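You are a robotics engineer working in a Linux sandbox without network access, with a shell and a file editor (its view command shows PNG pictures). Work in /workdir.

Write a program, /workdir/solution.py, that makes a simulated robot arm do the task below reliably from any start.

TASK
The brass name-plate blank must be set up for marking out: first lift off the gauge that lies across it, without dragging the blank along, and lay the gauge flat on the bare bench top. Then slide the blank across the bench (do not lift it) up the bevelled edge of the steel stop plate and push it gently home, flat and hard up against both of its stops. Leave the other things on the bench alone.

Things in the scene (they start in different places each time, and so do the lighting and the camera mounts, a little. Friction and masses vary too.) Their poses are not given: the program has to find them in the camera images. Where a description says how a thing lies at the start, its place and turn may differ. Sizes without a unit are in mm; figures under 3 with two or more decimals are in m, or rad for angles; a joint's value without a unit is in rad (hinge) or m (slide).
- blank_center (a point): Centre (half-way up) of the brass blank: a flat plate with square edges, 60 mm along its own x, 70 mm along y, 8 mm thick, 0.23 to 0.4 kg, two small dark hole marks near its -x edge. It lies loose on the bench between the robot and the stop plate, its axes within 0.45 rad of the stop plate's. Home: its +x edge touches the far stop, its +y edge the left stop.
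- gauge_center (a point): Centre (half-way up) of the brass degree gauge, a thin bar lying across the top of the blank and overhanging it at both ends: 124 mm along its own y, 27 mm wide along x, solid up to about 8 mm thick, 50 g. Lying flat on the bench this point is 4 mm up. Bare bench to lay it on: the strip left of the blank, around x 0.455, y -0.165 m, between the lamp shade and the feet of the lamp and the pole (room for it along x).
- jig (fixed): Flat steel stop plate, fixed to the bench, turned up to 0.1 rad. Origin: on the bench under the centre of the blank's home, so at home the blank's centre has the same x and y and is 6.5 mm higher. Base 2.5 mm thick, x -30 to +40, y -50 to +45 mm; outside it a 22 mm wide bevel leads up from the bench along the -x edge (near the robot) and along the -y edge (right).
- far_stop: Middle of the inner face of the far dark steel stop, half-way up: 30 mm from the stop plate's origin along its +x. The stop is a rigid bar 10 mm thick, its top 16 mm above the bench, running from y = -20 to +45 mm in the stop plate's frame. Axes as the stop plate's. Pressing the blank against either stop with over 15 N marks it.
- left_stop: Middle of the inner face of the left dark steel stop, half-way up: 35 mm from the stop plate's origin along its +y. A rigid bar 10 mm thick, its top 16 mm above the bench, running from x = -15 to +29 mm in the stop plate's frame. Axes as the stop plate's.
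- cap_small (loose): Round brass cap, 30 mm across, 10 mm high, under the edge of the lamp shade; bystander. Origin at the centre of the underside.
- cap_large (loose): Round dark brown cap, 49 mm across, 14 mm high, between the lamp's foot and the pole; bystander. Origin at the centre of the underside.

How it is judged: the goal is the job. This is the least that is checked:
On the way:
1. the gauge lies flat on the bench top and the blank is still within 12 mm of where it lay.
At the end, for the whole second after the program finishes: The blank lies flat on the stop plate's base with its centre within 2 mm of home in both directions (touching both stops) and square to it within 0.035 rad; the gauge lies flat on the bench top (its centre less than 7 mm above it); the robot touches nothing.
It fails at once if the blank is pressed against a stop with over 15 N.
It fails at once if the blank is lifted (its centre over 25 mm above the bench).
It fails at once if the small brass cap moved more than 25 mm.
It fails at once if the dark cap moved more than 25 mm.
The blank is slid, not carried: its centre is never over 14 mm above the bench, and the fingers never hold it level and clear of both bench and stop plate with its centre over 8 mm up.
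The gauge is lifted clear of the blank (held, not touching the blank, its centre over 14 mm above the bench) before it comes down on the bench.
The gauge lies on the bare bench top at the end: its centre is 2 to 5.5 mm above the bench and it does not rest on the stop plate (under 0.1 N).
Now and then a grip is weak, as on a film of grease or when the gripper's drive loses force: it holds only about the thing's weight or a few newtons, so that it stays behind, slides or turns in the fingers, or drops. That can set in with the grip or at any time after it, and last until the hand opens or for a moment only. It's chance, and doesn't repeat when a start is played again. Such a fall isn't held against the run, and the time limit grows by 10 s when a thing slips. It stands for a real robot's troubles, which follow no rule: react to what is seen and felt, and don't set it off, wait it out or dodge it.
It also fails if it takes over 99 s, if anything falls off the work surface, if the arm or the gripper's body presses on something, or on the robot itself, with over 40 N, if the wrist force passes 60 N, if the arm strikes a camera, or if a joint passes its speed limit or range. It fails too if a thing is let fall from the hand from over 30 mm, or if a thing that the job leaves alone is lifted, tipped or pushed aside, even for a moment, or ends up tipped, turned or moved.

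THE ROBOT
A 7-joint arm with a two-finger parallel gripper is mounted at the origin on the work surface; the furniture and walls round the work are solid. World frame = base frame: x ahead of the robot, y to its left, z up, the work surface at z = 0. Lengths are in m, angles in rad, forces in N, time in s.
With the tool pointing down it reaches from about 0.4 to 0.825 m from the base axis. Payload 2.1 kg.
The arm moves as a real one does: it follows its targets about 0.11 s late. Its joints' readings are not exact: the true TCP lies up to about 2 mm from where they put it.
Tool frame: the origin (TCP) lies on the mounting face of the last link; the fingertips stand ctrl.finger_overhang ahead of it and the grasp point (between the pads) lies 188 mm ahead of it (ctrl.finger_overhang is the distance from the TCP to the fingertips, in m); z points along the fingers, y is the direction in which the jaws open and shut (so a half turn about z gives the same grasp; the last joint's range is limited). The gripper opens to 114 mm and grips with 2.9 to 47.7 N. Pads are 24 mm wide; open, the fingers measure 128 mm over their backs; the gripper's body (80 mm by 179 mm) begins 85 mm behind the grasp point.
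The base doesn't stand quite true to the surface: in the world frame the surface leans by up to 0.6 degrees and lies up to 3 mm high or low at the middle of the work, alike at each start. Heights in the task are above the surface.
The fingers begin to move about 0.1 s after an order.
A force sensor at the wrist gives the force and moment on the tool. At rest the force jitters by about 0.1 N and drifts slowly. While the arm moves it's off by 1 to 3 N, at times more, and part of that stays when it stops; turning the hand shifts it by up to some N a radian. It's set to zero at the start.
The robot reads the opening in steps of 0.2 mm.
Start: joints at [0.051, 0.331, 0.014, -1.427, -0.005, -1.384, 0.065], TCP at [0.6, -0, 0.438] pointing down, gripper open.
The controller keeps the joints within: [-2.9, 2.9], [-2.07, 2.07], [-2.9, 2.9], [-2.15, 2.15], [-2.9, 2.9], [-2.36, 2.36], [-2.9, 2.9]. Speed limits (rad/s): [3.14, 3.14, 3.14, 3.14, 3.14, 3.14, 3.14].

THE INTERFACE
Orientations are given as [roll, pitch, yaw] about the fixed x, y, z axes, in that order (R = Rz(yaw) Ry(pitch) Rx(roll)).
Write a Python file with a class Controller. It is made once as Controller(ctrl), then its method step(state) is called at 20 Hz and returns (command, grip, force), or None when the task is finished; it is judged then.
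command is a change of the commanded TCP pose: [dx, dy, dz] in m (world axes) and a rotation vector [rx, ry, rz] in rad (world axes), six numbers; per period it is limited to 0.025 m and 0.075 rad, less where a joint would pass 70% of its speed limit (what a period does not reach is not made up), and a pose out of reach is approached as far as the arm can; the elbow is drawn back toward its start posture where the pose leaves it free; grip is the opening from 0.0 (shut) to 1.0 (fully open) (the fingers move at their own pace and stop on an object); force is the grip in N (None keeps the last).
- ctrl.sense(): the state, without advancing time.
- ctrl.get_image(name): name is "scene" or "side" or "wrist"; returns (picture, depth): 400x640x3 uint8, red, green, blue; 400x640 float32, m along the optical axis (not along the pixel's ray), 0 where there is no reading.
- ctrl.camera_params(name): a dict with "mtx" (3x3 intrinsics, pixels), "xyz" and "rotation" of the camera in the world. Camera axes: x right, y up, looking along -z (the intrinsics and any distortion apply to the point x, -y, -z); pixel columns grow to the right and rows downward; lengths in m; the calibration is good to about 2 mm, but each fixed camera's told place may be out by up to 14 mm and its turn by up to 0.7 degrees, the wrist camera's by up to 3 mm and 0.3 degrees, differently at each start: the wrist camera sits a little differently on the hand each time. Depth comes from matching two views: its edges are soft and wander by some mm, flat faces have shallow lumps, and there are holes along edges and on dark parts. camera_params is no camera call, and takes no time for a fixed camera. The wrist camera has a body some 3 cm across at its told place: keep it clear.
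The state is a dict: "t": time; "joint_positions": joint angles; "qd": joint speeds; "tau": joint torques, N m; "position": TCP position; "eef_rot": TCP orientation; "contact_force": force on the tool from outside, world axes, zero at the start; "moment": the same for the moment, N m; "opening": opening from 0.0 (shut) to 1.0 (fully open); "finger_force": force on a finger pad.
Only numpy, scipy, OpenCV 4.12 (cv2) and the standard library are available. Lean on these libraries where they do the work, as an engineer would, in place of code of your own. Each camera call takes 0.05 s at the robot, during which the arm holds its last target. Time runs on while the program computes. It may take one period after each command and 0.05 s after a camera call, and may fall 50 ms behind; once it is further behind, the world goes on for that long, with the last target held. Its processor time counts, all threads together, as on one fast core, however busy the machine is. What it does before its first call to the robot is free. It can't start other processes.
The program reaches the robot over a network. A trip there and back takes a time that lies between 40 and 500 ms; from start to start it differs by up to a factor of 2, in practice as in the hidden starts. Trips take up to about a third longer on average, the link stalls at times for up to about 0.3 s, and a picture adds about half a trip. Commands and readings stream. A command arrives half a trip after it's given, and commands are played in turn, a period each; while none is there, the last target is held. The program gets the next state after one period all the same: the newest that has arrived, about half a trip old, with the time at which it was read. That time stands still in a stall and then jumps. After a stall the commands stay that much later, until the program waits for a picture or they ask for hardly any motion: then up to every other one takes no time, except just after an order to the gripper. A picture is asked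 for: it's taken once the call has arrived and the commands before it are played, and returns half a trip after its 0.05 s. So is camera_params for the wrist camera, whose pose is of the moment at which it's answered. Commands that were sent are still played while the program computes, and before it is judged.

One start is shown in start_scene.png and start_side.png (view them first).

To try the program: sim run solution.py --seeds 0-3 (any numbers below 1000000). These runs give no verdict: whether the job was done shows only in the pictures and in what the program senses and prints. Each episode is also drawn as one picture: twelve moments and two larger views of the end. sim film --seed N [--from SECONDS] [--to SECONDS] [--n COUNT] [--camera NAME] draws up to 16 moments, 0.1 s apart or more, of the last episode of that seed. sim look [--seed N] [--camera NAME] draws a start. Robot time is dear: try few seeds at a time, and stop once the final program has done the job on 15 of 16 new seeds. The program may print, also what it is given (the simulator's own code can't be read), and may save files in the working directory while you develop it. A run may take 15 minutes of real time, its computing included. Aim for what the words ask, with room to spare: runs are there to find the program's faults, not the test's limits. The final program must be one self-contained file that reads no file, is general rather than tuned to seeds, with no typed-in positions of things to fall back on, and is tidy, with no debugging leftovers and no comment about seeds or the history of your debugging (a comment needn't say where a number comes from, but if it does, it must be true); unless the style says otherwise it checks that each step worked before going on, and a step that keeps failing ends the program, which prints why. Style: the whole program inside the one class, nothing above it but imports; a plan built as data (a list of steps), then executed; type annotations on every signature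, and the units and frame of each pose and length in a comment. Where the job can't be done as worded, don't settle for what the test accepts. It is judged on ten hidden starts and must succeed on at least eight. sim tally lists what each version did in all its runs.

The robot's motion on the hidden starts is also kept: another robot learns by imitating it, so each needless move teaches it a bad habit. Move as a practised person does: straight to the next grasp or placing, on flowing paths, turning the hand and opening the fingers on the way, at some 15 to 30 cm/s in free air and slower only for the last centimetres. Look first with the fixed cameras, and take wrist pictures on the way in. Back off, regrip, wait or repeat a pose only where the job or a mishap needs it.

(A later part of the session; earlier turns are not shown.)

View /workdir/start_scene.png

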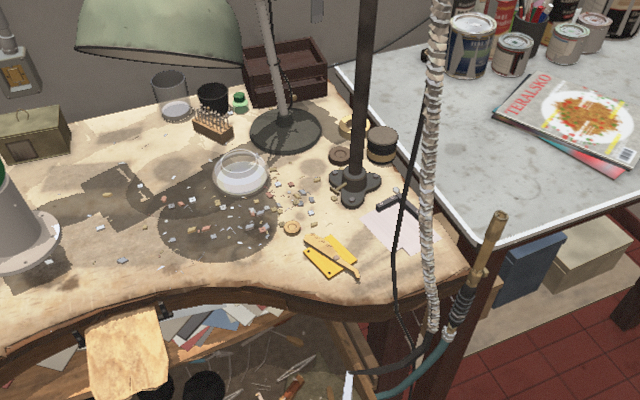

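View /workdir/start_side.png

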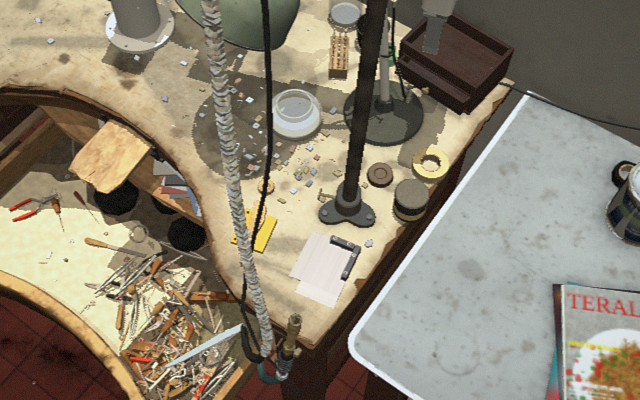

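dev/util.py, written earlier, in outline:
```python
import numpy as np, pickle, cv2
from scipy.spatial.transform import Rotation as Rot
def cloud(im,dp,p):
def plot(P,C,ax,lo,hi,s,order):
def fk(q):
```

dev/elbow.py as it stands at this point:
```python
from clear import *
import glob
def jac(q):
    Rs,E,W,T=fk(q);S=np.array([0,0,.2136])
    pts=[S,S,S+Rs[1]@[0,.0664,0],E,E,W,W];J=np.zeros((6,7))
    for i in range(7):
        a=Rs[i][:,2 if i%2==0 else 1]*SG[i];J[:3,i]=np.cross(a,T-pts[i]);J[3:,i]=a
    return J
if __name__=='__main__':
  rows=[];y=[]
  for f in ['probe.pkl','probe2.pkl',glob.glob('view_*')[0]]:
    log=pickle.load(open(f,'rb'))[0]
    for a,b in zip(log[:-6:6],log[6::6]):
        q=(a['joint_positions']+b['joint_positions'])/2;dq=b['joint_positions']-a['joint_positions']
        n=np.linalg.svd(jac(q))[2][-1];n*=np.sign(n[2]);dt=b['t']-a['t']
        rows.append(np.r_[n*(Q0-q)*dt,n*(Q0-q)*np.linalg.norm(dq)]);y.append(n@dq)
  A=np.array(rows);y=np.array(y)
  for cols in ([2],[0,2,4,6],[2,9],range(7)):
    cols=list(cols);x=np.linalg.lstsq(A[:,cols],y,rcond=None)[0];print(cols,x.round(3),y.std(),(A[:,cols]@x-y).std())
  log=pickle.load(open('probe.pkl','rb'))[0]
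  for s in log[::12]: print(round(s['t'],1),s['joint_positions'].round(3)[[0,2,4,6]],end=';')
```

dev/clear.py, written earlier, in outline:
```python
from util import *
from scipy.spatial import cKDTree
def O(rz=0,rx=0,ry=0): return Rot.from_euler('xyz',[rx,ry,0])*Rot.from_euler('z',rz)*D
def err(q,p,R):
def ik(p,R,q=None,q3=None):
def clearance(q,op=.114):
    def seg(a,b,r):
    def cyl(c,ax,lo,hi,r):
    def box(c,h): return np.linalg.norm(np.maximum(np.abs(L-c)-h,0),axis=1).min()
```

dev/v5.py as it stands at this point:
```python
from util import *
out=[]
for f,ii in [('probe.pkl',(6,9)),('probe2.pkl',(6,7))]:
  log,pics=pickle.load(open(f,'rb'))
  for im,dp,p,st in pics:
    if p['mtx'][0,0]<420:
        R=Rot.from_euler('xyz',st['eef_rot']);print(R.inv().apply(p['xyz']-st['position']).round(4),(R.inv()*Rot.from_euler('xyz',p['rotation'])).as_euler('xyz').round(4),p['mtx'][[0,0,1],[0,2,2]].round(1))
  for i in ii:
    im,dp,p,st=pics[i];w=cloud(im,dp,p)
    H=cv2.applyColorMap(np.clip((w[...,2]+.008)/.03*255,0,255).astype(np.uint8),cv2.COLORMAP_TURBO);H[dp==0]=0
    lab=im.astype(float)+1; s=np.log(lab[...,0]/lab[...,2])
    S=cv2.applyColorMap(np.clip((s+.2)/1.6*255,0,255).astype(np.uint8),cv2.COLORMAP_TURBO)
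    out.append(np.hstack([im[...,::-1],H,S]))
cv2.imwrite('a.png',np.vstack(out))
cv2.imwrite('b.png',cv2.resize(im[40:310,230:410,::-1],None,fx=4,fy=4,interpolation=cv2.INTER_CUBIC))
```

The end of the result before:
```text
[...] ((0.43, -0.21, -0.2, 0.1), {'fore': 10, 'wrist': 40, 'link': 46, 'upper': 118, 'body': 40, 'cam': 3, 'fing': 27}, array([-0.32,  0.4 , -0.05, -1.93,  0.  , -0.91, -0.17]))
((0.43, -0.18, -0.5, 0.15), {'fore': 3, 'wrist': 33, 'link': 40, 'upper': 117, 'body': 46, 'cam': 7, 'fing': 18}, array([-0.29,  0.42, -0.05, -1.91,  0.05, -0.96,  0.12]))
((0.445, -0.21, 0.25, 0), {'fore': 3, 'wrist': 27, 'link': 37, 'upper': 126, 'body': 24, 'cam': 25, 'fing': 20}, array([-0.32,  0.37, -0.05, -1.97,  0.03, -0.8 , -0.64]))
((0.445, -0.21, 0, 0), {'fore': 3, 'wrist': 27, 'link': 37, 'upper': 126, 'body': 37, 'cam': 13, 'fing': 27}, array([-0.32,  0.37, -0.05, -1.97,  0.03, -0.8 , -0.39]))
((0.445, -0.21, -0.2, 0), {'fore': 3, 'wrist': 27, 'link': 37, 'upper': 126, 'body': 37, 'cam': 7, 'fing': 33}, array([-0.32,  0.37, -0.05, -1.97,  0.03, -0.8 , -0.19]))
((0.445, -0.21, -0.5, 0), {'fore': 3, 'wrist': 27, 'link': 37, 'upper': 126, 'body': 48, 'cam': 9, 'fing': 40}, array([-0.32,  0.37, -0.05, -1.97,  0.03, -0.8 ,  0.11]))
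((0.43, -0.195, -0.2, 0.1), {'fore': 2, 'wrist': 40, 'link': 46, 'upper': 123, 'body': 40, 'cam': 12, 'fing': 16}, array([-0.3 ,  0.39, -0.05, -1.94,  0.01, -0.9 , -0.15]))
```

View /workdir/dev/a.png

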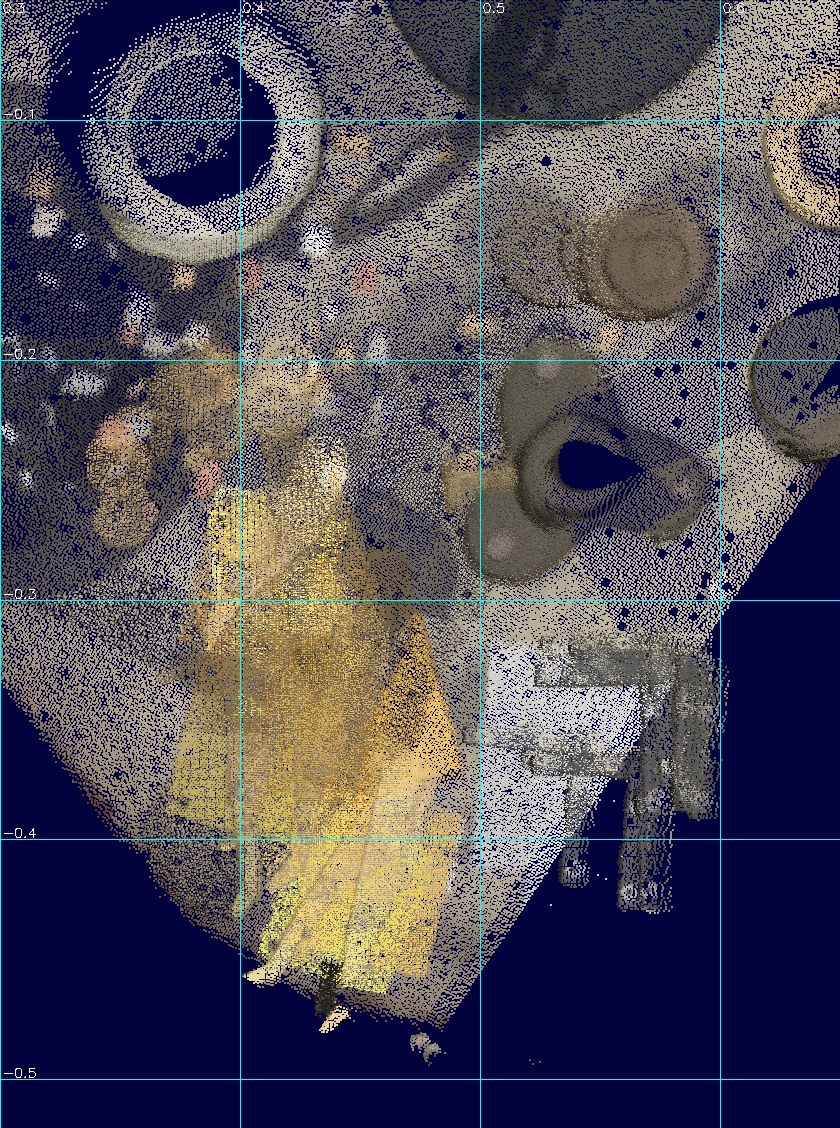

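```bash
cd /workdir/dev; cat > g.py <<'E'
from util import *
log,pics=pickle.load(open('probe2.pkl','rb'))
im,dp,p,st=pics[7];w=cloud(im,dp,p)
zb=np.median(w[150:200,380:420,2]);print(zb,np.median(w[150:200,270:300,2])-zb,np.median(w[200:240,305:330,2])-zb,np.median(w[90:130,320:328,2])-zb,np.median(w[162:170,321:329,2])-zb)
R=Rot.from_euler('xyz',p['rotation']).as_matrix();K=p['mtx']
c=w[175,320];print(c)
u,v=np.meshgrid(np.arange(-240,240),np.arange(-560,560))
P=np.stack([c[0]+u/8000,c[1]-v/8000,0*u+zb+.016],-1);L=(P-p['xyz'])@R
o=cv2.remap(im,(K[0,2]+K[0,0]*L[...,0]/-L[...,2]).astype('f4'),(K[1,2]+K[0,0]*L[...,1]/L[...,2]).astype('f4'),cv2.INTER_CUBIC)[...,::-1].copy()
for k in range(0,1120,80): cv2.line(o,(0,k),(480,k),(255,0,0),1);cv2.putText(o,str((560-k)//8),(0,k-2),0,.5,(255,0,0))
for k in range(0,480,80): cv2.line(o,(k,0),(k,1120),(255,0,0),1)
cv2.imwrite('a.png',o)
E
python g.py
```

View /workdir/dev/a.png

```text
0.0012443282642471548 0.008178240485770927 0.016174108521907524 0.015976595340284172 0.0177761509256867
[ 0.43854155 -0.40286675  0.01585259]
```

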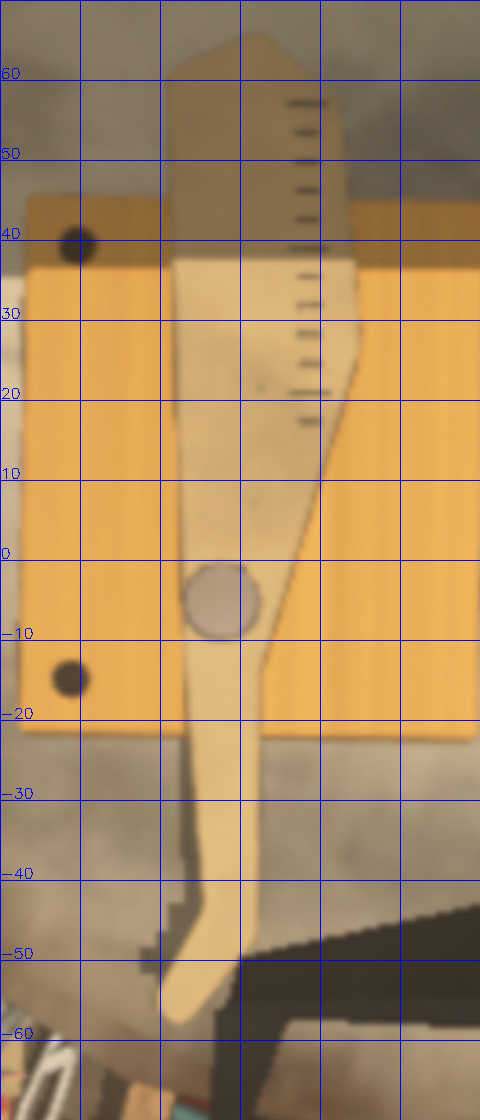

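```bash
cd /workdir/dev; cat > fast.py <<'E'
from elbow import *
import clear
from scipy.ndimage import distance_transform_edt, map_coordinates
from scipy.interpolate import PchipInterpolator
import os
LO=np.array([.1,-.6,-.0]);RES=.003
if not os.path.exists('edt.npy'):
    Pm=np.load('map2.npz')['P']
    log,pics=pickle.load(open('probe.pkl','rb'))
    low=np.vstack([clean(*pics[i][:3])[0] for i in (2,3,4)])
    low=low[(low[:,2]>.010)&(low[:,2]<.08)&(low[:,1]>-.295)&(low[:,0]>.3)&(low[:,1]<.1)&((low[:,0]>.48)|(low[:,1]>-.17))]
    low=low[np.array([len(x) for x in cKDTree(low).query_ball_point(low,.004)])>12]
    caps=np.array([(x+r*np.cos(a),y+r*np.sin(a),.012) for x,y,R in[(.425,-.21,.015),(.425,-.23,.015),(.425,-.25,.015),(.41,-.2,.015),(.39,-.2,.015),(.53,-.155,.025)] for r in (R,R/2) for a in np.linspace(0,6.3,30)])
    low=np.vstack([low,caps]);low=np.vstack([low*[1,1,k] for k in np.linspace(0,1,16)])
    A=np.vstack([clear.P,low]);G=np.ones((240,260,330),bool);i=((A-LO)/RES).round().astype(int);i=i[(i>=0).all(1)&(i<G.shape).all(1)];G[tuple(i.T)]=0
    np.save('edt.npy',(distance_transform_edt(G)*RES).astype('f4'))
EDT=np.load('edt.npy')
def dist(p): return map_coordinates(EDT,((p-LO)/RES).T,order=1,mode='nearest')
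def Rm(w): return Rot.from_euler('ZYX',[w[3],w[4],np.pi+(w[5] if len(w)>5 else 0)]).as_matrix()
def fk2(q):
    R=np.eye(3);Rs=[]
    for i in range(7):
        c,s=np.cos(q[i]),np.sin(q[i])*SG[i]
        R=R@(np.array([[c,-s,0],[s,c,0],[0,0,1]]) if i%2==0 else np.array([[c,0,s],[0,1,0],[-s,0,c]]));Rs.append(R)
    S=np.array([0,0,.2136]);E=S+Rs[1]@[0,.0664,.475]+Rs[2]@[0,-.0674,0];W=E+Rs[3]@[0,0,.4515]+Rs[4]@[0,-.036,0]
    return Rs,E,W,W+Rs[5]@[0,0,.1412]
import elbow; elbow.fk=fk2
box=np.array([(x,y,z) for x in np.linspace(-.04,.04,5) for y in np.linspace(-.09,.09,11) for z in np.linspace(0.0,.103,7) if abs(x)>.039 or abs(y)>.089 or z in(0,.103)])
hous=np.array([(.036*np.cos(a),y,.036*np.sin(a)) for a in np.linspace(0,6.28,14) for y in np.linspace(-.025,.087,8)]+[(0,.087,0)])
GA=np.array([(-11.8,57),(0.4,62),(10.1,54),(11.8,22.5),(-2.2,-17),(-4.0,-51),(-13.7,-62),(-16.8,-58.5),(-10.2,-46.5),(-11.6,-24)])*1e-3-[0,.021]
GA=np.vstack([np.linspace(a,b,4) for a,b in zip(GA,np.roll(GA,1,0))])
def clr(q,op,w=None):
    Rs,E,W,T=fk2(q);R=Rs[6]*[-1,-1,1];o={}
    o['fore']=min(dist(np.linspace(W+Rs[4]@[0,.035,0],W+Rs[4]@[0,.035,-.16],14)).min()-.023,dist(np.linspace(W+Rs[4]@[0,.036,-.195],E,20)).min()-.035)
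    o['wrist']=dist(W+hous@Rs[4].T).min();o['link']=dist(np.linspace(W,T,10)).min()-.03
    S=np.array([0,0,.2136]);o['upper']=dist(np.linspace(S+Rs[1]@[0,.0664,.15],S+Rs[1]@[0,.0664,.475],14)).min()-.042
    o['body']=dist(T+box@R.T).min();o['cam']=dist((T+R@[.067,.008,.019])[None]).min()-.018
    F=np.array([(x,s*(op/2+.007+(.199-z)*.06),z) for x in(-.012,.012) for s in(-1,1) for z in np.linspace(.1,.199,8)]);o['fing']=dist(T+F@R.T).min()
    if w is not None:
        a=w[3]+np.pi/2;g=GA@np.array([[np.cos(a),np.sin(a)],[-np.sin(a),np.cos(a)]])+w[:2];o['gauge']=dist(np.c_[g,np.full(len(g),max(w[2]-.003,0))]).min()
    return o
def track(q,w,dt,k=.45):
    R=Rm(w);p=w[:3]-R[:,2]*.199
    for it in range(3):
        Rs,E,W,T=fk2(q);M=R@(Rs[6]*[-1,-1,1]).T;e=np.r_[p-T,.5*np.array([M[2,1]-M[1,2],M[0,2]-M[2,0],M[1,0]-M[0,1]])]
        J=jac(q);Ji=np.linalg.pinv(J);q=q+Ji@e
        if it==0: q=q+(np.eye(7)-Ji@J)[:,2]*(Q0[2]-q[2])*k*dt
    return q
def sim(q,W,T,op,gauge=False,n=24,verbose=False):
    W=np.array(W,float);s=np.r_[0,np.cumsum(np.linalg.norm(np.diff(W[:,:3],axis=0),axis=1))];f=PchipInterpolator(s,W);C=[]
    for w in f(np.linspace(0,s[-1],n)):
        q=track(q,w,T/n);c=clr(q,op,w if gauge else None);C.append(list(c.values()))
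        if verbose: print(w.round(3),q[[2,3,5]].round(2),{k:int(v*1000) for k,v in c.items()})
    return q,np.array(C)
E
cat > opt.py <<'E'
from fast import *
from scipy.optimize import minimize
from multiprocessing import Pool
def soft(C): return np.log(np.exp(-C/.003).sum())*.003
def plen(W): return np.linalg.norm(np.diff(np.array(W)[:,:3],axis=0),axis=1).sum()
def appr(x,vy): return [(.6,0,.239,0,0),(*x[0:4],0),(*x[4:8],0),(*x[8:12],0),(.41,vy,.19,-1.57,0)]
SC=np.array([.01,.01,.01,.1])
def job(k):
    if k==0:
        x0=np.array([.565,-.10,.29,-.5,.475,-.16,.32,-.65,.42,-.245,.31,-.8]);sc=np.tile(SC,3)
        f=lambda u:soft(sim(Q0,appr(x0+u*sc,-.325),2.7,.114,n=26)[1])+.06*plen(appr(x0+u*sc,-.325))
        r=minimize(f,np.zeros(12),method='L-BFGS-B',options=dict(eps=.1,maxfun=500));return appr((x0+r.x*sc).round(3),-.325)
    L=(.17,.21,.25)[k-1]
    q0=sim(Q0,appr(np.array([.565,-.10,.29,-.5,.475,-.16,.32,-.65,.42,-.245,.31,-.8]),-.335),2.7,.114)[0]
    q0=sim(q0,[(.41,-.335,.19,-1.57,0),(.42,-.33,.04,-1.57,L)],3,.05)[0]
    x0=np.array([.415,-.26,.06,-1.3,.43,-.19,.06,-1.25,.462,-.15,.025,-1.35]);sc=np.tile(SC,3)
    def W(x): return [(.42,-.33,.04,-1.57,L),(*x[0:4],L),(*x[4:8],L),(*x[8:12],L),(x[8],x[9],.004,x[11],L)]
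    f=lambda u:soft(sim(q0,W(x0+u*sc),2,.038,True,n=22)[1])+.04*plen(W(x0+u*sc))
    r=minimize(f,np.zeros(12),method='L-BFGS-B',options=dict(eps=.1,maxfun=600));return q0,W((x0+r.x*sc).round(3))
R=Pool(4).map(job,range(4))
print(np.array(R[0]));sim(Q0,R[0],2.7,.114,n=18,verbose=True)
for q0,W in R[1:]: print(np.array(W));sim(q0,W,2,.038,True,n=14,verbose=True)
E
export OMP_NUM_THREADS=1 OPENBLAS_NUM_THREADS=1; time python opt.py
```

```text
[[ 0.6    0.     0.239  0.     0.   ]
 [ 0.56  -0.09   0.293 -0.748  0.   ]
 [ 0.459 -0.163  0.329 -0.786  0.   ]
 [ 0.421 -0.248  0.309 -0.597  0.   ]
 [ 0.41  -0.325  0.19  -1.57   0.   ]]
[0.6   0.    0.239 0.    0.   ] [ 0.01 -1.43 -1.39] {'fore': 44, 'wrist': 89, 'link': 59, 'upper': 133, 'body': 36, 'cam': 132, 'fing': 62}
[ 0.594 -0.025  0.255 -0.267  0.   ] [-0.03 -1.41 -1.41] {'fore': 44, 'wrist': 90, 'link': 54, 'upper': 133, 'body': 30, 'cam': 128, 'fing': 57}
[ 0.584 -0.049  0.269 -0.503  0.   ] [-0.08 -1.39 -1.44] {'fore': 45, 'wrist': 91, 'link': 53, 'upper': 132, 'body': 30, 'cam': 129, 'fing': 62}
[ 0.573 -0.071  0.282 -0.674  0.   ] [-0.11 -1.39 -1.46] {'fore': 50, 'wrist': 93, 'link': 56, 'upper': 132, 'body': 33, 'cam': 110, 'fing': 72}
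[ 0.56  -0.09   0.293 -0.748  0.   ] [-0.13 -1.39 -1.48] {'fore': 57, 'wrist': 93, 'link': 62, 'upper': 132, 'body': 36, 'cam': 81, 'fing': 59}
[ 0.541 -0.107  0.304 -0.763  0.   ] [-0.14 -1.41 -1.5 ] {'fore': 68, 'wrist': 93, 'link': 64, 'upper': 132, 'body': 38, 'cam': 57, 'fing': 46}
[ 0.517 -0.122  0.314 -0.774  0.   ] [-0.15 -1.44 -1.51] {'fore': 78, 'wrist': 78, 'link': 69, 'upper': 132, 'body': 35, 'cam': 38, 'fing': 36}
[ 0.492 -0.136  0.323 -0.781  0.   ] [-0.16 -1.47 -1.52] {'fore': 88, 'wrist': 71, 'link': 74, 'upper': 132, 'body': 28, 'cam': 25, 'fing': 44}
[ 0.469 -0.152  0.328 -0.785  0.   ] [-0.18 -1.5  -1.53] {'fore': 99, 'wrist': 74, 'link': 69, 'upper': 132, 'body': 34, 'cam': 26, 'fing': 31}
[ 0.453 -0.172  0.329 -0.778  0.   ] [-0.19 -1.52 -1.53] {'fore': 107, 'wrist': 79, 'link': 63, 'upper': 132, 'body': 33, 'cam': 33, 'fing': 26}
[ 0.439 -0.198  0.325 -0.714  0.   ] [-0.21 -1.53 -1.52] {'fore': 100, 'wrist': 85, 'link': 58, 'upper': 131, 'body': 36, 'cam': 40, 'fing': 35}
[ 0.427 -0.226  0.317 -0.634  0.   ] [-0.22 -1.54 -1.5 ] {'fore': 95, 'wrist': 82, 'link': 60, 'upper': 130, 'body': 41, 'cam': 51, 'fing': 52}
[ 0.421 -0.249  0.309 -0.597  0.   ] [-0.23 -1.54 -1.49] {'fore': 88, 'wrist': 74, 'link': 66, 'upper': 129, 'body': 41, 'cam': 63, 'fing': 59}
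[ 0.417 -0.268  0.296 -0.646  0.   ] [-0.24 -1.55 -1.46] {'fore': 78, 'wrist': 59, 'link': 69, 'upper': 128, 'body': 41, 'cam': 76, 'fing': 68}
[ 0.414 -0.285  0.277 -0.778  0.   ] [-0.25 -1.57 -1.42] {'fore': 70, 'wrist': 41, 'link': 75, 'upper': 126, 'body': 31, 'cam': 99, 'fing': 62}
[ 0.412 -0.301  0.252 -0.983  0.   ] [-0.27 -1.59 -1.37] {'fore': 65, 'wrist': 28, 'link': 82, 'upper': 125, 'body': 32, 'cam': 128, 'fing': 57}
[ 0.411 -0.314  0.223 -1.25   0.   ] [-0.29 -1.62 -1.31] {'fore': 66, 'wrist': 26, 'link': 89, 'upper': 123, 'body': 42, 'cam': 151, 'fing': 61}
[ 0.41  -0.325  0.19  -1.57   0.   ] [-0.32 -1.65 -1.24] {'fore': 74, 'wrist': 34, 'link': 93, 'upper': 121, 'body': 38, 'cam': 155, 'fing': 71}
[[ 0.42  -0.33   0.04  -1.57   0.17 ]
 [ 0.395 -0.253  0.07  -1.413  0.17 ]
 [ 0.419 -0.209  0.076 -0.719  0.17 ]
 [ 0.468 -0.159  0.043 -1.364  0.17 ]
 [ 0.468 -0.159  0.004 -1.364  0.17 ]]
[ 0.42 -0.33  0.04 -1.57  0.17] [-0.1  -1.72 -1.07] {'fore': 64, 'wrist': 77, 'link': 120, 'upper': 87, 'body': 45, 'cam': 183, 'fing': 63, 'gauge': 35}
[ 0.408 -0.312  0.049 -1.561  0.17 ] [-0.1  -1.77 -1.07] {'fore': 62, 'wrist': 76, 'link': 113, 'upper': 100, 'body': 40, 'cam': 177, 'fing': 53, 'gauge': 36}
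[ 0.4   -0.295  0.057 -1.536  0.17 ] [-0.09 -1.81 -1.07] {'fore': 64, 'wrist': 73, 'link': 94, 'upper': 107, 'body': 40, 'cam': 168, 'fing': 50, 'gauge': 42}
[ 0.396 -0.278  0.063 -1.496  0.17 ] [-0.08 -1.84 -1.08] {'fore': 60, 'wrist': 67, 'link': 76, 'upper': 109, 'body': 43, 'cam': 157, 'fing': 53, 'gauge': 48}
[ 0.395 -0.26   0.068 -1.441  0.17 ] [-0.07 -1.86 -1.08] {'fore': 55, 'wrist': 58, 'link': 60, 'upper': 111, 'body': 42, 'cam': 143, 'fing': 54, 'gauge': 53}
[ 0.397 -0.243  0.072 -1.305  0.17 ] [-0.04 -1.87 -1.1 ] {'fore': 53, 'wrist': 48, 'link': 49, 'upper': 113, 'body': 32, 'cam': 121, 'fing': 57, 'gauge': 49}
[ 0.407 -0.225  0.075 -0.942  0.17 ] [ 0.03 -1.86 -1.13] {'fore': 57, 'wrist': 34, 'link': 51, 'upper': 113, 'body': 13, 'cam': 69, 'fing': 56, 'gauge': 40}
[ 0.419 -0.209  0.076 -0.719  0.17 ] [ 0.07 -1.85 -1.14] {'fore': 45, 'wrist': 32, 'link': 48, 'upper': 114, 'body': 32, 'cam': 32, 'fing': 46, 'gauge': 34}
[ 0.432 -0.193  0.073 -0.817  0.17 ] [ 0.07 -1.85 -1.13] {'fore': 41, 'wrist': 29, 'link': 39, 'upper': 115, 'body': 28, 'cam': 23, 'fing': 45, 'gauge': 23}
[ 0.449 -0.177  0.066 -1.039  0.17 ] [ 0.05 -1.84 -1.1 ] {'fore': 40, 'wrist': 27, 'link': 33, 'upper': 115, 'body': 20, 'cam': 23, 'fing': 36, 'gauge': 16}
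[ 0.462 -0.164  0.055 -1.262  0.17 ] [ 0.02 -1.85 -1.05] {'fore': 35, 'wrist': 28, 'link': 33, 'upper': 116, 'body': 14, 'cam': 30, 'fing': 26, 'gauge': 17}
[ 0.468 -0.159  0.043 -1.364  0.17 ] [ 0.01 -1.86 -1.01] {'fore': 28, 'wrist': 28, 'link': 33, 'upper': 116, 'body': 12, 'cam': 33, 'fing': 22, 'gauge': 14}
[ 0.468 -0.159  0.026 -1.364  0.17 ] [ 0.01 -1.87 -0.98] {'fore': 22, 'wrist': 27, 'link': 31, 'upper': 115, 'body': 12, 'cam': 31, 'fing': 14, 'gauge': 13}
[ 0.468 -0.159  0.004 -1.364  0.17 ] [ 0.02 -1.89 -0.93] {'fore': 14, 'wrist': 25, 'link': 30, 'upper': 114, 'body': 12, 'cam': 31, 'fing': 7, 'gauge': 12}
[[ 0.42  -0.33   0.04  -1.57   0.21 ]
 [ 0.401 -0.256  0.058 -1.341  0.21 ]
 [ 0.411 -0.183  0.083 -1.262  0.21 ]
 [ 0.466 -0.155  0.041 -1.298  0.21 ]
 [ 0.466 -0.155  0.004 -1.298  0.21 ]]
[ 0.42 -0.33  0.04 -1.57  0.21] [-0.09 -1.7  -1.11] {'fore': 68, 'wrist': 86, 'link': 125, 'upper': 80, 'body': 49, 'cam': 188, 'fing': 63, 'gauge': 35}
[ 0.412 -0.311  0.044 -1.494  0.21 ] [-0.08 -1.74 -1.11] {'fore': 63, 'wrist': 75, 'link': 116, 'upper': 91, 'body': 35, 'cam': 173, 'fing': 47, 'gauge': 30}
[ 0.406 -0.291  0.049 -1.426  0.21 ] [-0.07 -1.78 -1.11] {'fore': 60, 'wrist': 63, 'link': 105, 'upper': 101, 'body': 36, 'cam': 158, 'fing': 40, 'gauge': 33}
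[ 0.402 -0.272  0.054 -1.372  0.21 ] [-0.05 -1.81 -1.11] {'fore': 60, 'wrist': 55, 'link': 86, 'upper': 106, 'body': 36, 'cam': 143, 'fing': 41, 'gauge': 38}
[ 0.401 -0.252  0.059 -1.335  0.21 ] [-0.04 -1.84 -1.11] {'fore': 55, 'wrist': 45, 'link': 70, 'upper': 109, 'body': 31, 'cam': 127, 'fing': 44, 'gauge': 44}
[ 0.402 -0.231  0.067 -1.305  0.21 ] [-0.03 -1.86 -1.12] {'fore': 52, 'wrist': 39, 'link': 54, 'upper': 112, 'body': 24, 'cam': 111, 'fing': 52, 'gauge': 36}
[ 0.405 -0.209  0.076 -1.28   0.21 ] [-0.02 -1.88 -1.13] {'fore': 52, 'wrist': 39, 'link': 41, 'upper': 114, 'body': 18, 'cam': 97, 'fing': 52, 'gauge': 27}
[ 0.408 -0.191  0.082 -1.265  0.21 ] [-0.01 -1.89 -1.13] {'fore': 53, 'wrist': 47, 'link': 32, 'upper': 116, 'body': 15, 'cam': 87, 'fing': 45, 'gauge': 22}
[ 0.414 -0.178  0.082 -1.263  0.21 ] [ 0.   -1.89 -1.13] {'fore': 51, 'wrist': 50, 'link': 29, 'upper': 117, 'body': 13, 'cam': 78, 'fing': 38, 'gauge': 19}
[ 0.432 -0.168  0.074 -1.274  0.21 ] [ 0.02 -1.88 -1.11] {'fore': 52, 'wrist': 42, 'link': 38, 'upper': 117, 'body': 12, 'cam': 60, 'fing': 28, 'gauge': 15}
[ 0.453 -0.159  0.06  -1.289  0.21 ] [ 0.03 -1.85 -1.09] {'fore': 42, 'wrist': 29, 'link': 37, 'upper': 116, 'body': 14, 'cam': 40, 'fing': 20, 'gauge': 12}
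[ 0.466 -0.155  0.044 -1.298  0.21 ] [ 0.04 -1.84 -1.06] {'fore': 31, 'wrist': 20, 'link': 25, 'upper': 114, 'body': 13, 'cam': 27, 'fing': 19, 'gauge': 12}
[ 0.466 -0.155  0.027 -1.298  0.21 ] [ 0.04 -1.86 -1.02] {'fore': 26, 'wrist': 18, 'link': 23, 'upper': 113, 'body': 13, 'cam': 25, 'fing': 13, 'gauge': 12}
[ 0.466 -0.155  0.004 -1.298  0.21 ] [ 0.04 -1.87 -0.97] {'fore': 19, 'wrist': 16, 'link': 22, 'upper': 111, 'body': 13, 'cam': 25, 'fing': 4, 'gauge': 11}
[[ 0.42  -0.33   0.04  -1.57   0.25 ]
 [ 0.414 -0.26   0.059 -1.302  0.25 ]
 [ 0.429 -0.19   0.058 -1.269  0.25 ]
 [ 0.462 -0.151  0.025 -1.35   0.25 ]
 [ 0.462 -0.151  0.004 -1.35   0.25 ]]
[ 0.42 -0.33  0.04 -1.57  0.25] [-0.08 -1.68 -1.15] {'fore': 72, 'wrist': 95, 'link': 130, 'upper': 74, 'body': 52, 'cam': 194, 'fing': 63, 'gauge': 35}
[ 0.417 -0.313  0.047 -1.481  0.25 ] [-0.07 -1.7  -1.16] {'fore': 69, 'wrist': 81, 'link': 118, 'upper': 82, 'body': 35, 'cam': 176, 'fing': 52, 'gauge': 33}
[ 0.415 -0.297  0.053 -1.402  0.25 ] [-0.05 -1.72 -1.17] {'fore': 67, 'wrist': 66, 'link': 106, 'upper': 90, 'body': 28, 'cam': 158, 'fing': 47, 'gauge': 37}
[ 0.414 -0.28   0.057 -1.341  0.25 ] [-0.04 -1.74 -1.17] {'fore': 65, 'wrist': 54, 'link': 95, 'upper': 97, 'body': 26, 'cam': 141, 'fing': 47, 'gauge': 41}
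[ 0.414 -0.263  0.059 -1.305  0.25 ] [-0.03 -1.77 -1.17] {'fore': 64, 'wrist': 42, 'link': 86, 'upper': 104, 'body': 21, 'cam': 126, 'fing': 44, 'gauge': 43}
[ 0.415 -0.246  0.059 -1.291  0.25 ] [-0.02 -1.79 -1.16] {'fore': 62, 'wrist': 31, 'link': 79, 'upper': 107, 'body': 14, 'cam': 111, 'fing': 43, 'gauge': 43}
[ 0.418 -0.228  0.059 -1.28   0.25 ] [-0.01 -1.81 -1.15] {'fore': 57, 'wrist': 19, 'link': 68, 'upper': 108, 'body': 7, 'cam': 96, 'fing': 44, 'gauge': 31}
[ 0.422 -0.21   0.059 -1.273  0.25 ] [-0.   -1.83 -1.14] {'fore': 51, 'wrist': 15, 'link': 60, 'upper': 110, 'body': 1, 'cam': 82, 'fing': 44, 'gauge': 19}
[ 0.427 -0.194  0.058 -1.269  0.25 ] [ 0.01 -1.84 -1.13] {'fore': 46, 'wrist': 16, 'link': 54, 'upper': 112, 'body': 0, 'cam': 69, 'fing': 35, 'gauge': 10}
[ 0.435 -0.18   0.056 -1.277  0.25 ] [ 0.01 -1.85 -1.12] {'fore': 40, 'wrist': 20, 'link': 47, 'upper': 112, 'body': 1, 'cam': 58, 'fing': 23, 'gauge': 5}
[ 0.447 -0.165  0.047 -1.308  0.25 ] [ 0.02 -1.85 -1.09] {'fore': 34, 'wrist': 20, 'link': 36, 'upper': 113, 'body': 1, 'cam': 45, 'fing': 11, 'gauge': 3}
[ 0.458 -0.154  0.035 -1.339  0.25 ] [ 0.03 -1.85 -1.06] {'fore': 30, 'wrist': 18, 'link': 27, 'upper': 113, 'body': 7, 'cam': 35, 'fing': 12, 'gauge': 6}
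[ 0.462 -0.151  0.022 -1.35   0.25 ] [ 0.03 -1.86 -1.03] {'fore': 28, 'wrist': 16, 'link': 25, 'upper': 112, 'body': 9, 'cam': 33, 'fing': 11, 'gauge': 8}
[ 0.462 -0.151  0.004 -1.35   0.25 ] [ 0.03 -1.87 -0.99] {'fore': 23, 'wrist': 14, 'link': 24, 'upper': 108, 'body': 9, 'cam': 32, 'fing': 4, 'gauge': 4}

real	0m23.099s
user	0m52.926s
sys	0m1.208s
```

```bash
cd /workdir/dev; cat > opt2.py <<'E'
from fast import *
A=[(.6,0,.239,0,0),(.555,-.093,.295,-.65,0),(.462,-.162,.328,-.75,0),(.415,-.26,.30,-.85,0),(.41,-.33,.19,-1.57,0)]
q0=sim(Q0,A,2.7,.114,n=22,verbose=True)[0]
L=.18
q0=sim(q0,[(.41,-.335,.19,-1.57,0),(.42,-.33,.04,-1.57,L)],3,.05)[0]
for W in ([(.403,-.265,.06,-1.3,L),(.418,-.19,.075,-1.3,L),(.464,-.16,.035,-1.3,L),(.464,-.16,.004,-1.3,L)],
 [(.405,-.26,.06,-1.2,L),(.424,-.19,.068,-1.2,L),(.464,-.16,.03,-1.3,L),(.464,-.16,.004,-1.3,L)],):
  print();sim(q0,[(.42,-.33,.04,-1.57,L)]+W,2,.032,True,n=22,verbose=True)
print()
for w in [(.41,-.26,.012,-1.0,L),(.41,-.26,.012,-2.1,L),(.425,-.255,.012,-1.57,L),(.425,-.255,.012,-1.2,L),(.425,-.255,.012,-2.,L),(.39,-.27,.012,-2.1,L),(.44,-.29,.012,-1.57,L),(.45,-.31,.012,-1.57,L),(.46,-.42,.012,-2.1,L),(.41,-.315,.002,-1.1,0),(.43,-.32,.002,-1.1,0),(.45,-.35,.002,-1.1,0),(.45,-.35,.002,-2,0),(.56,-.445,.004,-1.57,0),(.56,-.39,.004,-1.57,0),(.52,-.39,.004,-1.57,0),(.52,-.39,.1,-1.57,0),(.47,-.47,.004,-1.57,0)]:
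    q=sim(q0,[(.42,-.33,.04,-1.57,L),w],2,.05)[0];print(w,q[2].round(2),{k:int(v*1000) for k,v in clr(q,.05).items()})
E
python opt2.py
```

```text
[0.6   0.    0.239 0.    0.   ] [ 0.01 -1.43 -1.39] {'fore': 44, 'wrist': 89, 'link': 59, 'upper': 133, 'body': 36, 'cam': 132, 'fing': 62}
[ 0.595 -0.02   0.252 -0.176  0.   ] [-0.02 -1.41 -1.41] {'fore': 45, 'wrist': 90, 'link': 54, 'upper': 132, 'body': 30, 'cam': 128, 'fing': 59}
[ 0.587 -0.039  0.264 -0.337  0.   ] [-0.05 -1.4  -1.43] {'fore': 45, 'wrist': 90, 'link': 52, 'upper': 132, 'body': 29, 'cam': 128, 'fing': 63}
[ 0.578 -0.058  0.275 -0.475  0.   ] [-0.08 -1.4  -1.45] {'fore': 47, 'wrist': 91, 'link': 52, 'upper': 132, 'body': 29, 'cam': 130, 'fing': 69}
[ 0.568 -0.075  0.285 -0.581  0.   ] [-0.1  -1.4  -1.47] {'fore': 51, 'wrist': 91, 'link': 56, 'upper': 132, 'body': 31, 'cam': 109, 'fing': 61}
[ 0.557 -0.091  0.294 -0.645  0.   ] [-0.12 -1.4  -1.48] {'fore': 58, 'wrist': 92, 'link': 60, 'upper': 132, 'body': 32, 'cam': 85, 'fing': 50}
[ 0.543 -0.105  0.302 -0.675  0.   ] [-0.13 -1.41 -1.49] {'fore': 66, 'wrist': 92, 'link': 63, 'upper': 131, 'body': 33, 'cam': 64, 'fing': 41}
[ 0.524 -0.118  0.311 -0.696  0.   ] [-0.14 -1.43 -1.5 ] {'fore': 75, 'wrist': 82, 'link': 67, 'upper': 132, 'body': 31, 'cam': 46, 'fing': 32}
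[ 0.504 -0.13   0.318 -0.712  0.   ] [-0.15 -1.46 -1.52] {'fore': 83, 'wrist': 73, 'link': 73, 'upper': 132, 'body': 26, 'cam': 33, 'fing': 35}
[ 0.484 -0.142  0.324 -0.727  0.   ] [-0.16 -1.48 -1.52] {'fore': 92, 'wrist': 70, 'link': 71, 'upper': 132, 'body': 26, 'cam': 24, 'fing': 43}
[ 0.467 -0.156  0.328 -0.743  0.   ] [-0.17 -1.5  -1.53] {'fore': 100, 'wrist': 73, 'link': 66, 'upper': 132, 'body': 35, 'cam': 25, 'fing': 33}
[ 0.454 -0.172  0.327 -0.761  0.   ] [-0.19 -1.52 -1.53] {'fore': 106, 'wrist': 78, 'link': 62, 'upper': 132, 'body': 33, 'cam': 31, 'fing': 29}
[ 0.442 -0.193  0.324 -0.777  0.   ] [-0.2  -1.53 -1.52] {'fore': 101, 'wrist': 84, 'link': 58, 'upper': 131, 'body': 32, 'cam': 41, 'fing': 29}
[ 0.43  -0.215  0.318 -0.794  0.   ] [-0.22 -1.54 -1.51] {'fore': 98, 'wrist': 85, 'link': 60, 'upper': 131, 'body': 32, 'cam': 53, 'fing': 34}
[ 0.421 -0.236  0.311 -0.813  0.   ] [-0.23 -1.55 -1.49] {'fore': 93, 'wrist': 80, 'link': 65, 'upper': 130, 'body': 36, 'cam': 71, 'fing': 48}
[ 0.416 -0.255  0.303 -0.84   0.   ] [-0.24 -1.56 -1.47] {'fore': 86, 'wrist': 70, 'link': 71, 'upper': 129, 'body': 33, 'cam': 85, 'fing': 61}
[ 0.414 -0.271  0.293 -0.885  0.   ] [-0.25 -1.56 -1.45] {'fore': 79, 'wrist': 58, 'link': 73, 'upper': 128, 'body': 32, 'cam': 97, 'fing': 60}
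[ 0.413 -0.285  0.279 -0.968  0.   ] [-0.26 -1.57 -1.42] {'fore': 72, 'wrist': 43, 'link': 77, 'upper': 126, 'body': 33, 'cam': 112, 'fing': 57}
[ 0.411 -0.298  0.261 -1.084  0.   ] [-0.27 -1.58 -1.39] {'fore': 67, 'wrist': 31, 'link': 81, 'upper': 125, 'body': 37, 'cam': 132, 'fing': 56}
[ 0.411 -0.31   0.24  -1.228  0.   ] [-0.28 -1.6  -1.34] {'fore': 65, 'wrist': 28, 'link': 87, 'upper': 124, 'body': 40, 'cam': 149, 'fing': 61}
[ 0.41  -0.321  0.216 -1.392  0.   ] [-0.29 -1.63 -1.29] {'fore': 68, 'wrist': 28, 'link': 92, 'upper': 122, 'body': 40, 'cam': 161, 'fing': 65}
[ 0.41 -0.33  0.19 -1.57  0.  ] [-0.31 -1.65 -1.24] {'fore': 76, 'wrist': 37, 'link': 98, 'upper': 121, 'body': 41, 'cam': 159, 'fing': 75}

[ 0.42 -0.33  0.04 -1.57  0.18] [-0.1  -1.72 -1.08] {'fore': 64, 'wrist': 79, 'link': 121, 'upper': 85, 'body': 46, 'cam': 184, 'fing': 62, 'gauge': 35}
[ 0.415 -0.319  0.044 -1.504  0.18 ] [-0.09 -1.74 -1.09] {'fore': 63, 'wrist': 73, 'link': 116, 'upper': 91, 'body': 37, 'cam': 175, 'fing': 54, 'gauge': 32}
[ 0.411 -0.308  0.047 -1.44   0.18 ] [-0.08 -1.76 -1.09] {'fore': 61, 'wrist': 67, 'link': 112, 'upper': 97, 'body': 33, 'cam': 165, 'fing': 47, 'gauge': 33}
[ 0.408 -0.298  0.051 -1.384  0.18 ] [-0.07 -1.78 -1.09] {'fore': 61, 'wrist': 60, 'link': 104, 'upper': 103, 'body': 36, 'cam': 155, 'fing': 44, 'gauge': 36}
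[ 0.405 -0.287  0.054 -1.34   0.18 ] [-0.06 -1.8  -1.1 ] {'fore': 62, 'wrist': 55, 'link': 94, 'upper': 106, 'body': 36, 'cam': 146, 'fing': 44, 'gauge': 39}
[ 0.403 -0.276  0.057 -1.31   0.18 ] [-0.05 -1.81 -1.1 ] {'fore': 60, 'wrist': 51, 'link': 84, 'upper': 107, 'body': 34, 'cam': 137, 'fing': 46, 'gauge': 42}
[ 0.403 -0.265  0.06  -1.3    0.18 ] [-0.05 -1.83 -1.1 ] {'fore': 57, 'wrist': 45, 'link': 74, 'upper': 109, 'body': 32, 'cam': 129, 'fing': 46, 'gauge': 45}
[ 0.404 -0.253  0.063 -1.3    0.18 ] [-0.04 -1.85 -1.1 ] {'fore': 55, 'wrist': 41, 'link': 65, 'upper': 110, 'body': 28, 'cam': 121, 'fing': 48, 'gauge': 48}
[ 0.405 -0.24   0.066 -1.3    0.18 ] [-0.04 -1.86 -1.09] {'fore': 52, 'wrist': 40, 'link': 56, 'upper': 112, 'body': 24, 'cam': 112, 'fing': 51, 'gauge': 45}
[ 0.407 -0.228  0.069 -1.3    0.18 ] [-0.03 -1.87 -1.09] {'fore': 50, 'wrist': 39, 'link': 49, 'upper': 113, 'body': 18, 'cam': 104, 'fing': 54, 'gauge': 35}
[ 0.409 -0.215  0.072 -1.3    0.18 ] [-0.02 -1.88 -1.09] {'fore': 50, 'wrist': 41, 'link': 43, 'upper': 115, 'body': 16, 'cam': 96, 'fing': 55, 'gauge': 28}
[ 0.413 -0.204  0.074 -1.3    0.18 ] [-0.02 -1.89 -1.09] {'fore': 50, 'wrist': 45, 'link': 38, 'upper': 116, 'body': 12, 'cam': 89, 'fing': 48, 'gauge': 23}
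[ 0.416 -0.195  0.075 -1.3    0.18 ] [-0.01 -1.89 -1.09] {'fore': 48, 'wrist': 49, 'link': 35, 'upper': 117, 'body': 10, 'cam': 83, 'fing': 42, 'gauge': 20}
[ 0.42  -0.187  0.075 -1.3    0.18 ] [-0.01 -1.89 -1.09] {'fore': 48, 'wrist': 50, 'link': 35, 'upper': 117, 'body': 8, 'cam': 78, 'fing': 37, 'gauge': 17}
[ 0.428 -0.18   0.071 -1.3    0.18 ] [ 0.   -1.89 -1.08] {'fore': 47, 'wrist': 48, 'link': 36, 'upper': 117, 'body': 7, 'cam': 69, 'fing': 31, 'gauge': 14}
[ 0.438 -0.173  0.065 -1.3    0.18 ] [ 0.01 -1.88 -1.07] {'fore': 48, 'wrist': 43, 'link': 42, 'upper': 117, 'body': 9, 'cam': 57, 'fing': 26, 'gauge': 12}
[ 0.449 -0.167  0.057 -1.3    0.18 ] [ 0.02 -1.87 -1.06] {'fore': 42, 'wrist': 37, 'link': 44, 'upper': 116, 'body': 11, 'cam': 46, 'fing': 20, 'gauge': 9}
[ 0.458 -0.162  0.048 -1.3    0.18 ] [ 0.03 -1.87 -1.04] {'fore': 35, 'wrist': 31, 'link': 35, 'upper': 116, 'body': 15, 'cam': 37, 'fing': 20, 'gauge': 10}
[ 0.464 -0.16   0.038 -1.3    0.18 ] [ 0.03 -1.86 -1.02] {'fore': 28, 'wrist': 26, 'link': 31, 'upper': 115, 'body': 14, 'cam': 30, 'fing': 22, 'gauge': 9}
[ 0.464 -0.16   0.029 -1.3    0.18 ] [ 0.03 -1.87 -1.  ] {'fore': 25, 'wrist': 25, 'link': 29, 'upper': 114, 'body': 14, 'cam': 28, 'fing': 17, 'gauge': 12}
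[ 0.464 -0.16   0.017 -1.3    0.18 ] [ 0.03 -1.88 -0.97] {'fore': 21, 'wrist': 24, 'link': 28, 'upper': 114, 'body': 14, 'cam': 28, 'fing': 10, 'gauge': 10}
[ 0.464 -0.16   0.004 -1.3    0.18 ] [ 0.03 -1.89 -0.95] {'fore': 16, 'wrist': 22, 'link': 28, 'upper': 113, 'body': 14, 'cam': 28, 'fing': 6, 'gauge': 10}

[ 0.42 -0.33  0.04 -1.57  0.18] [-0.1  -1.72 -1.08] {'fore': 64, 'wrist': 79, 'link': 121, 'upper': 85, 'body': 46, 'cam': 184, 'fing': 62, 'gauge': 35}
[ 0.416 -0.319  0.044 -1.487  0.18 ] [-0.08 -1.74 -1.09] {'fore': 63, 'wrist': 72, 'link': 115, 'upper': 91, 'body': 36, 'cam': 174, 'fing': 54, 'gauge': 32}
[ 0.412 -0.309  0.047 -1.407  0.18 ] [-0.07 -1.75 -1.09] {'fore': 62, 'wrist': 65, 'link': 110, 'upper': 96, 'body': 33, 'cam': 163, 'fing': 47, 'gauge': 34}
[ 0.409 -0.298  0.051 -1.335  0.18 ] [-0.06 -1.77 -1.1 ] {'fore': 61, 'wrist': 57, 'link': 104, 'upper': 101, 'body': 35, 'cam': 151, 'fing': 44, 'gauge': 36}
[ 0.407 -0.288  0.054 -1.275  0.18 ] [-0.05 -1.79 -1.1 ] {'fore': 62, 'wrist': 51, 'link': 97, 'upper': 105, 'body': 34, 'cam': 140, 'fing': 44, 'gauge': 39}
[ 0.406 -0.277  0.057 -1.23   0.18 ] [-0.04 -1.8  -1.11] {'fore': 62, 'wrist': 45, 'link': 87, 'upper': 107, 'body': 31, 'cam': 130, 'fing': 45, 'gauge': 41}
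[ 0.405 -0.267  0.059 -1.205  0.18 ] [-0.03 -1.82 -1.11] {'fore': 59, 'wrist': 38, 'link': 78, 'upper': 108, 'body': 26, 'cam': 120, 'fing': 45, 'gauge': 43}
[ 0.405 -0.256  0.061 -1.2    0.18 ] [-0.03 -1.83 -1.1 ] {'fore': 56, 'wrist': 34, 'link': 70, 'upper': 109, 'body': 23, 'cam': 113, 'fing': 46, 'gauge': 45}
[ 0.406 -0.244  0.062 -1.2    0.18 ] [-0.02 -1.85 -1.1 ] {'fore': 53, 'wrist': 33, 'link': 63, 'upper': 111, 'body': 17, 'cam': 104, 'fing': 48, 'gauge': 47}
[ 0.408 -0.232  0.064 -1.2    0.18 ] [-0.02 -1.86 -1.1 ] {'fore': 51, 'wrist': 32, 'link': 56, 'upper': 112, 'body': 14, 'cam': 96, 'fing': 50, 'gauge': 38}
[ 0.412 -0.22   0.066 -1.2    0.18 ] [-0.01 -1.87 -1.1 ] {'fore': 50, 'wrist': 33, 'link': 51, 'upper': 113, 'body': 10, 'cam': 87, 'fing': 51, 'gauge': 29}
[ 0.415 -0.209  0.067 -1.2    0.18 ] [-0.   -1.88 -1.09] {'fore': 50, 'wrist': 37, 'link': 47, 'upper': 114, 'body': 6, 'cam': 79, 'fing': 48, 'gauge': 22}
[ 0.419 -0.199  0.068 -1.2    0.18 ] [ 0.   -1.88 -1.09] {'fore': 48, 'wrist': 40, 'link': 44, 'upper': 115, 'body': 5, 'cam': 71, 'fing': 43, 'gauge': 17}
[ 0.424 -0.191  0.068 -1.2    0.18 ] [ 0.01 -1.88 -1.09] {'fore': 48, 'wrist': 43, 'link': 42, 'upper': 116, 'body': 7, 'cam': 65, 'fing': 38, 'gauge': 15}
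[ 0.429 -0.183  0.066 -1.207  0.18 ] [ 0.01 -1.88 -1.09] {'fore': 48, 'wrist': 42, 'link': 42, 'upper': 116, 'body': 9, 'cam': 58, 'fing': 32, 'gauge': 12}
[ 0.438 -0.176  0.062 -1.227  0.18 ] [ 0.02 -1.88 -1.07] {'fore': 48, 'wrist': 39, 'link': 46, 'upper': 116, 'body': 13, 'cam': 50, 'fing': 26, 'gauge': 8}
[ 0.448 -0.169  0.054 -1.253  0.18 ] [ 0.02 -1.87 -1.06] {'fore': 41, 'wrist': 35, 'link': 42, 'upper': 116, 'body': 13, 'cam': 43, 'fing': 19, 'gauge': 6}
[ 0.457 -0.164  0.046 -1.278  0.18 ] [ 0.03 -1.87 -1.04] {'fore': 34, 'wrist': 30, 'link': 35, 'upper': 115, 'body': 15, 'cam': 36, 'fing': 20, 'gauge': 8}
[ 0.463 -0.161  0.036 -1.296  0.18 ] [ 0.03 -1.87 -1.02] {'fore': 28, 'wrist': 26, 'link': 31, 'upper': 115, 'body': 14, 'cam': 30, 'fing': 21, 'gauge': 9}
[ 0.464 -0.16   0.027 -1.3    0.18 ] [ 0.03 -1.87 -1.  ] {'fore': 25, 'wrist': 24, 'link': 29, 'upper': 114, 'body': 14, 'cam': 28, 'fing': 16, 'gauge': 12}
[ 0.464 -0.16   0.016 -1.3    0.18 ] [ 0.03 -1.88 -0.97] {'fore': 21, 'wrist': 24, 'link': 28, 'upper': 114, 'body': 14, 'cam': 28, 'fing': 9, 'gauge': 10}
[ 0.464 -0.16   0.004 -1.3    0.18 ] [ 0.03 -1.89 -0.95] {'fore': 16, 'wrist': 22, 'link': 28, 'upper': 113, 'body': 14, 'cam': 28, 'fing': 6, 'gauge': 10}

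(0.41, -0.26, 0.012, -1.0, 0.18) 0.02 {'fore': 34, 'wrist': 15, 'link': 71, 'upper': 98, 'body': 7, 'cam': 92, 'fing': 2}
(0.41, -0.26, 0.012, -2.1, 0.18) -0.14 {'fore': 19, 'wrist': 49, 'link': 57, 'upper': 110, 'body': 35, 'cam': 171, 'fing': 9}
(0.425, -0.255, 0.012, -1.57, 0.18) -0.05 {'fore': 33, 'wrist': 28, 'link': 79, 'upper': 102, 'body': 8, 'cam': 125, 'fing': 17}
(0.425, -0.255, 0.012, -1.2, 0.18) 0.0 {'fore': 37, 'wrist': 9, 'link': 66, 'upper': 97, 'body': 3, 'cam': 96, 'fing': 11}
(0.425, -0.255, 0.012, -2.0, 0.18) -0.12 {'fore': 23, 'wrist': 49, 'link': 63, 'upper': 109, 'body': 13, 'cam': 152, 'fing': 8}
(0.39, -0.27, 0.012, -2.1, 0.18) -0.15 {'fore': 19, 'wrist': 47, 'link': 60, 'upper': 109, 'body': 56, 'cam': 178, 'fing': 12}
(0.44, -0.29, 0.012, -1.57, 0.18) -0.05 {'fore': 42, 'wrist': 35, 'link': 80, 'upper': 85, 'body': 5, 'cam': 139, 'fing': 17}
(0.45, -0.31, 0.012, -1.57, 0.18) -0.04 {'fore': 51, 'wrist': 43, 'link': 85, 'upper': 74, 'body': 24, 'cam': 150, 'fing': 23}
(0.46, -0.42, 0.012, -2.1, 0.18) -0.12 {'fore': 86, 'wrist': 138, 'link': 176, 'upper': 39, 'body': 138, 'cam': 249, 'fing': 125}
(0.41, -0.315, 0.002, -1.1, 0) -0.03 {'fore': 21, 'wrist': 45, 'link': 75, 'upper': 105, 'body': 35, 'cam': 132, 'fing': 25}
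(0.43, -0.32, 0.002, -1.1, 0) -0.03 {'fore': 30, 'wrist': 26, 'link': 85, 'upper': 98, 'body': 21, 'cam': 124, 'fing': 36}
(0.45, -0.35, 0.002, -1.1, 0) -0.02 {'fore': 38, 'wrist': 30, 'link': 88, 'upper': 81, 'body': 16, 'cam': 140, 'fing': 48}
(0.45, -0.35, 0.002, -2, 0) -0.18 {'fore': 38, 'wrist': 31, 'link': 88, 'upper': 80, 'body': 69, 'cam': 166, 'fing': 61}
(0.56, -0.445, 0.004, -1.57, 0) -0.06 {'fore': 74, 'wrist': 92, 'link': 148, 'upper': 5, 'body': 136, 'cam': 227, 'fing': 142}
(0.56, -0.39, 0.004, -1.57, 0) -0.06 {'fore': 41, 'wrist': 40, 'link': 93, 'upper': 29, 'body': 83, 'cam': 172, 'fing': 87}
(0.52, -0.39, 0.004, -1.57, 0) -0.08 {'fore': 58, 'wrist': 31, 'link': 93, 'upper': 43, 'body': 83, 'cam': 173, 'fing': 90}
(0.52, -0.39, 0.1, -1.57, 0) -0.07 {'fore': 61, 'wrist': 38, 'link': 93, 'upper': 72, 'body': 83, 'cam': 173, 'fing': 112}
(0.47, -0.47, 0.004, -1.57, 0) -0.08 {'fore': 80, 'wrist': 119, 'link': 183, 'upper': 27, 'body': 159, 'cam': 261, 'fing': 167}
```

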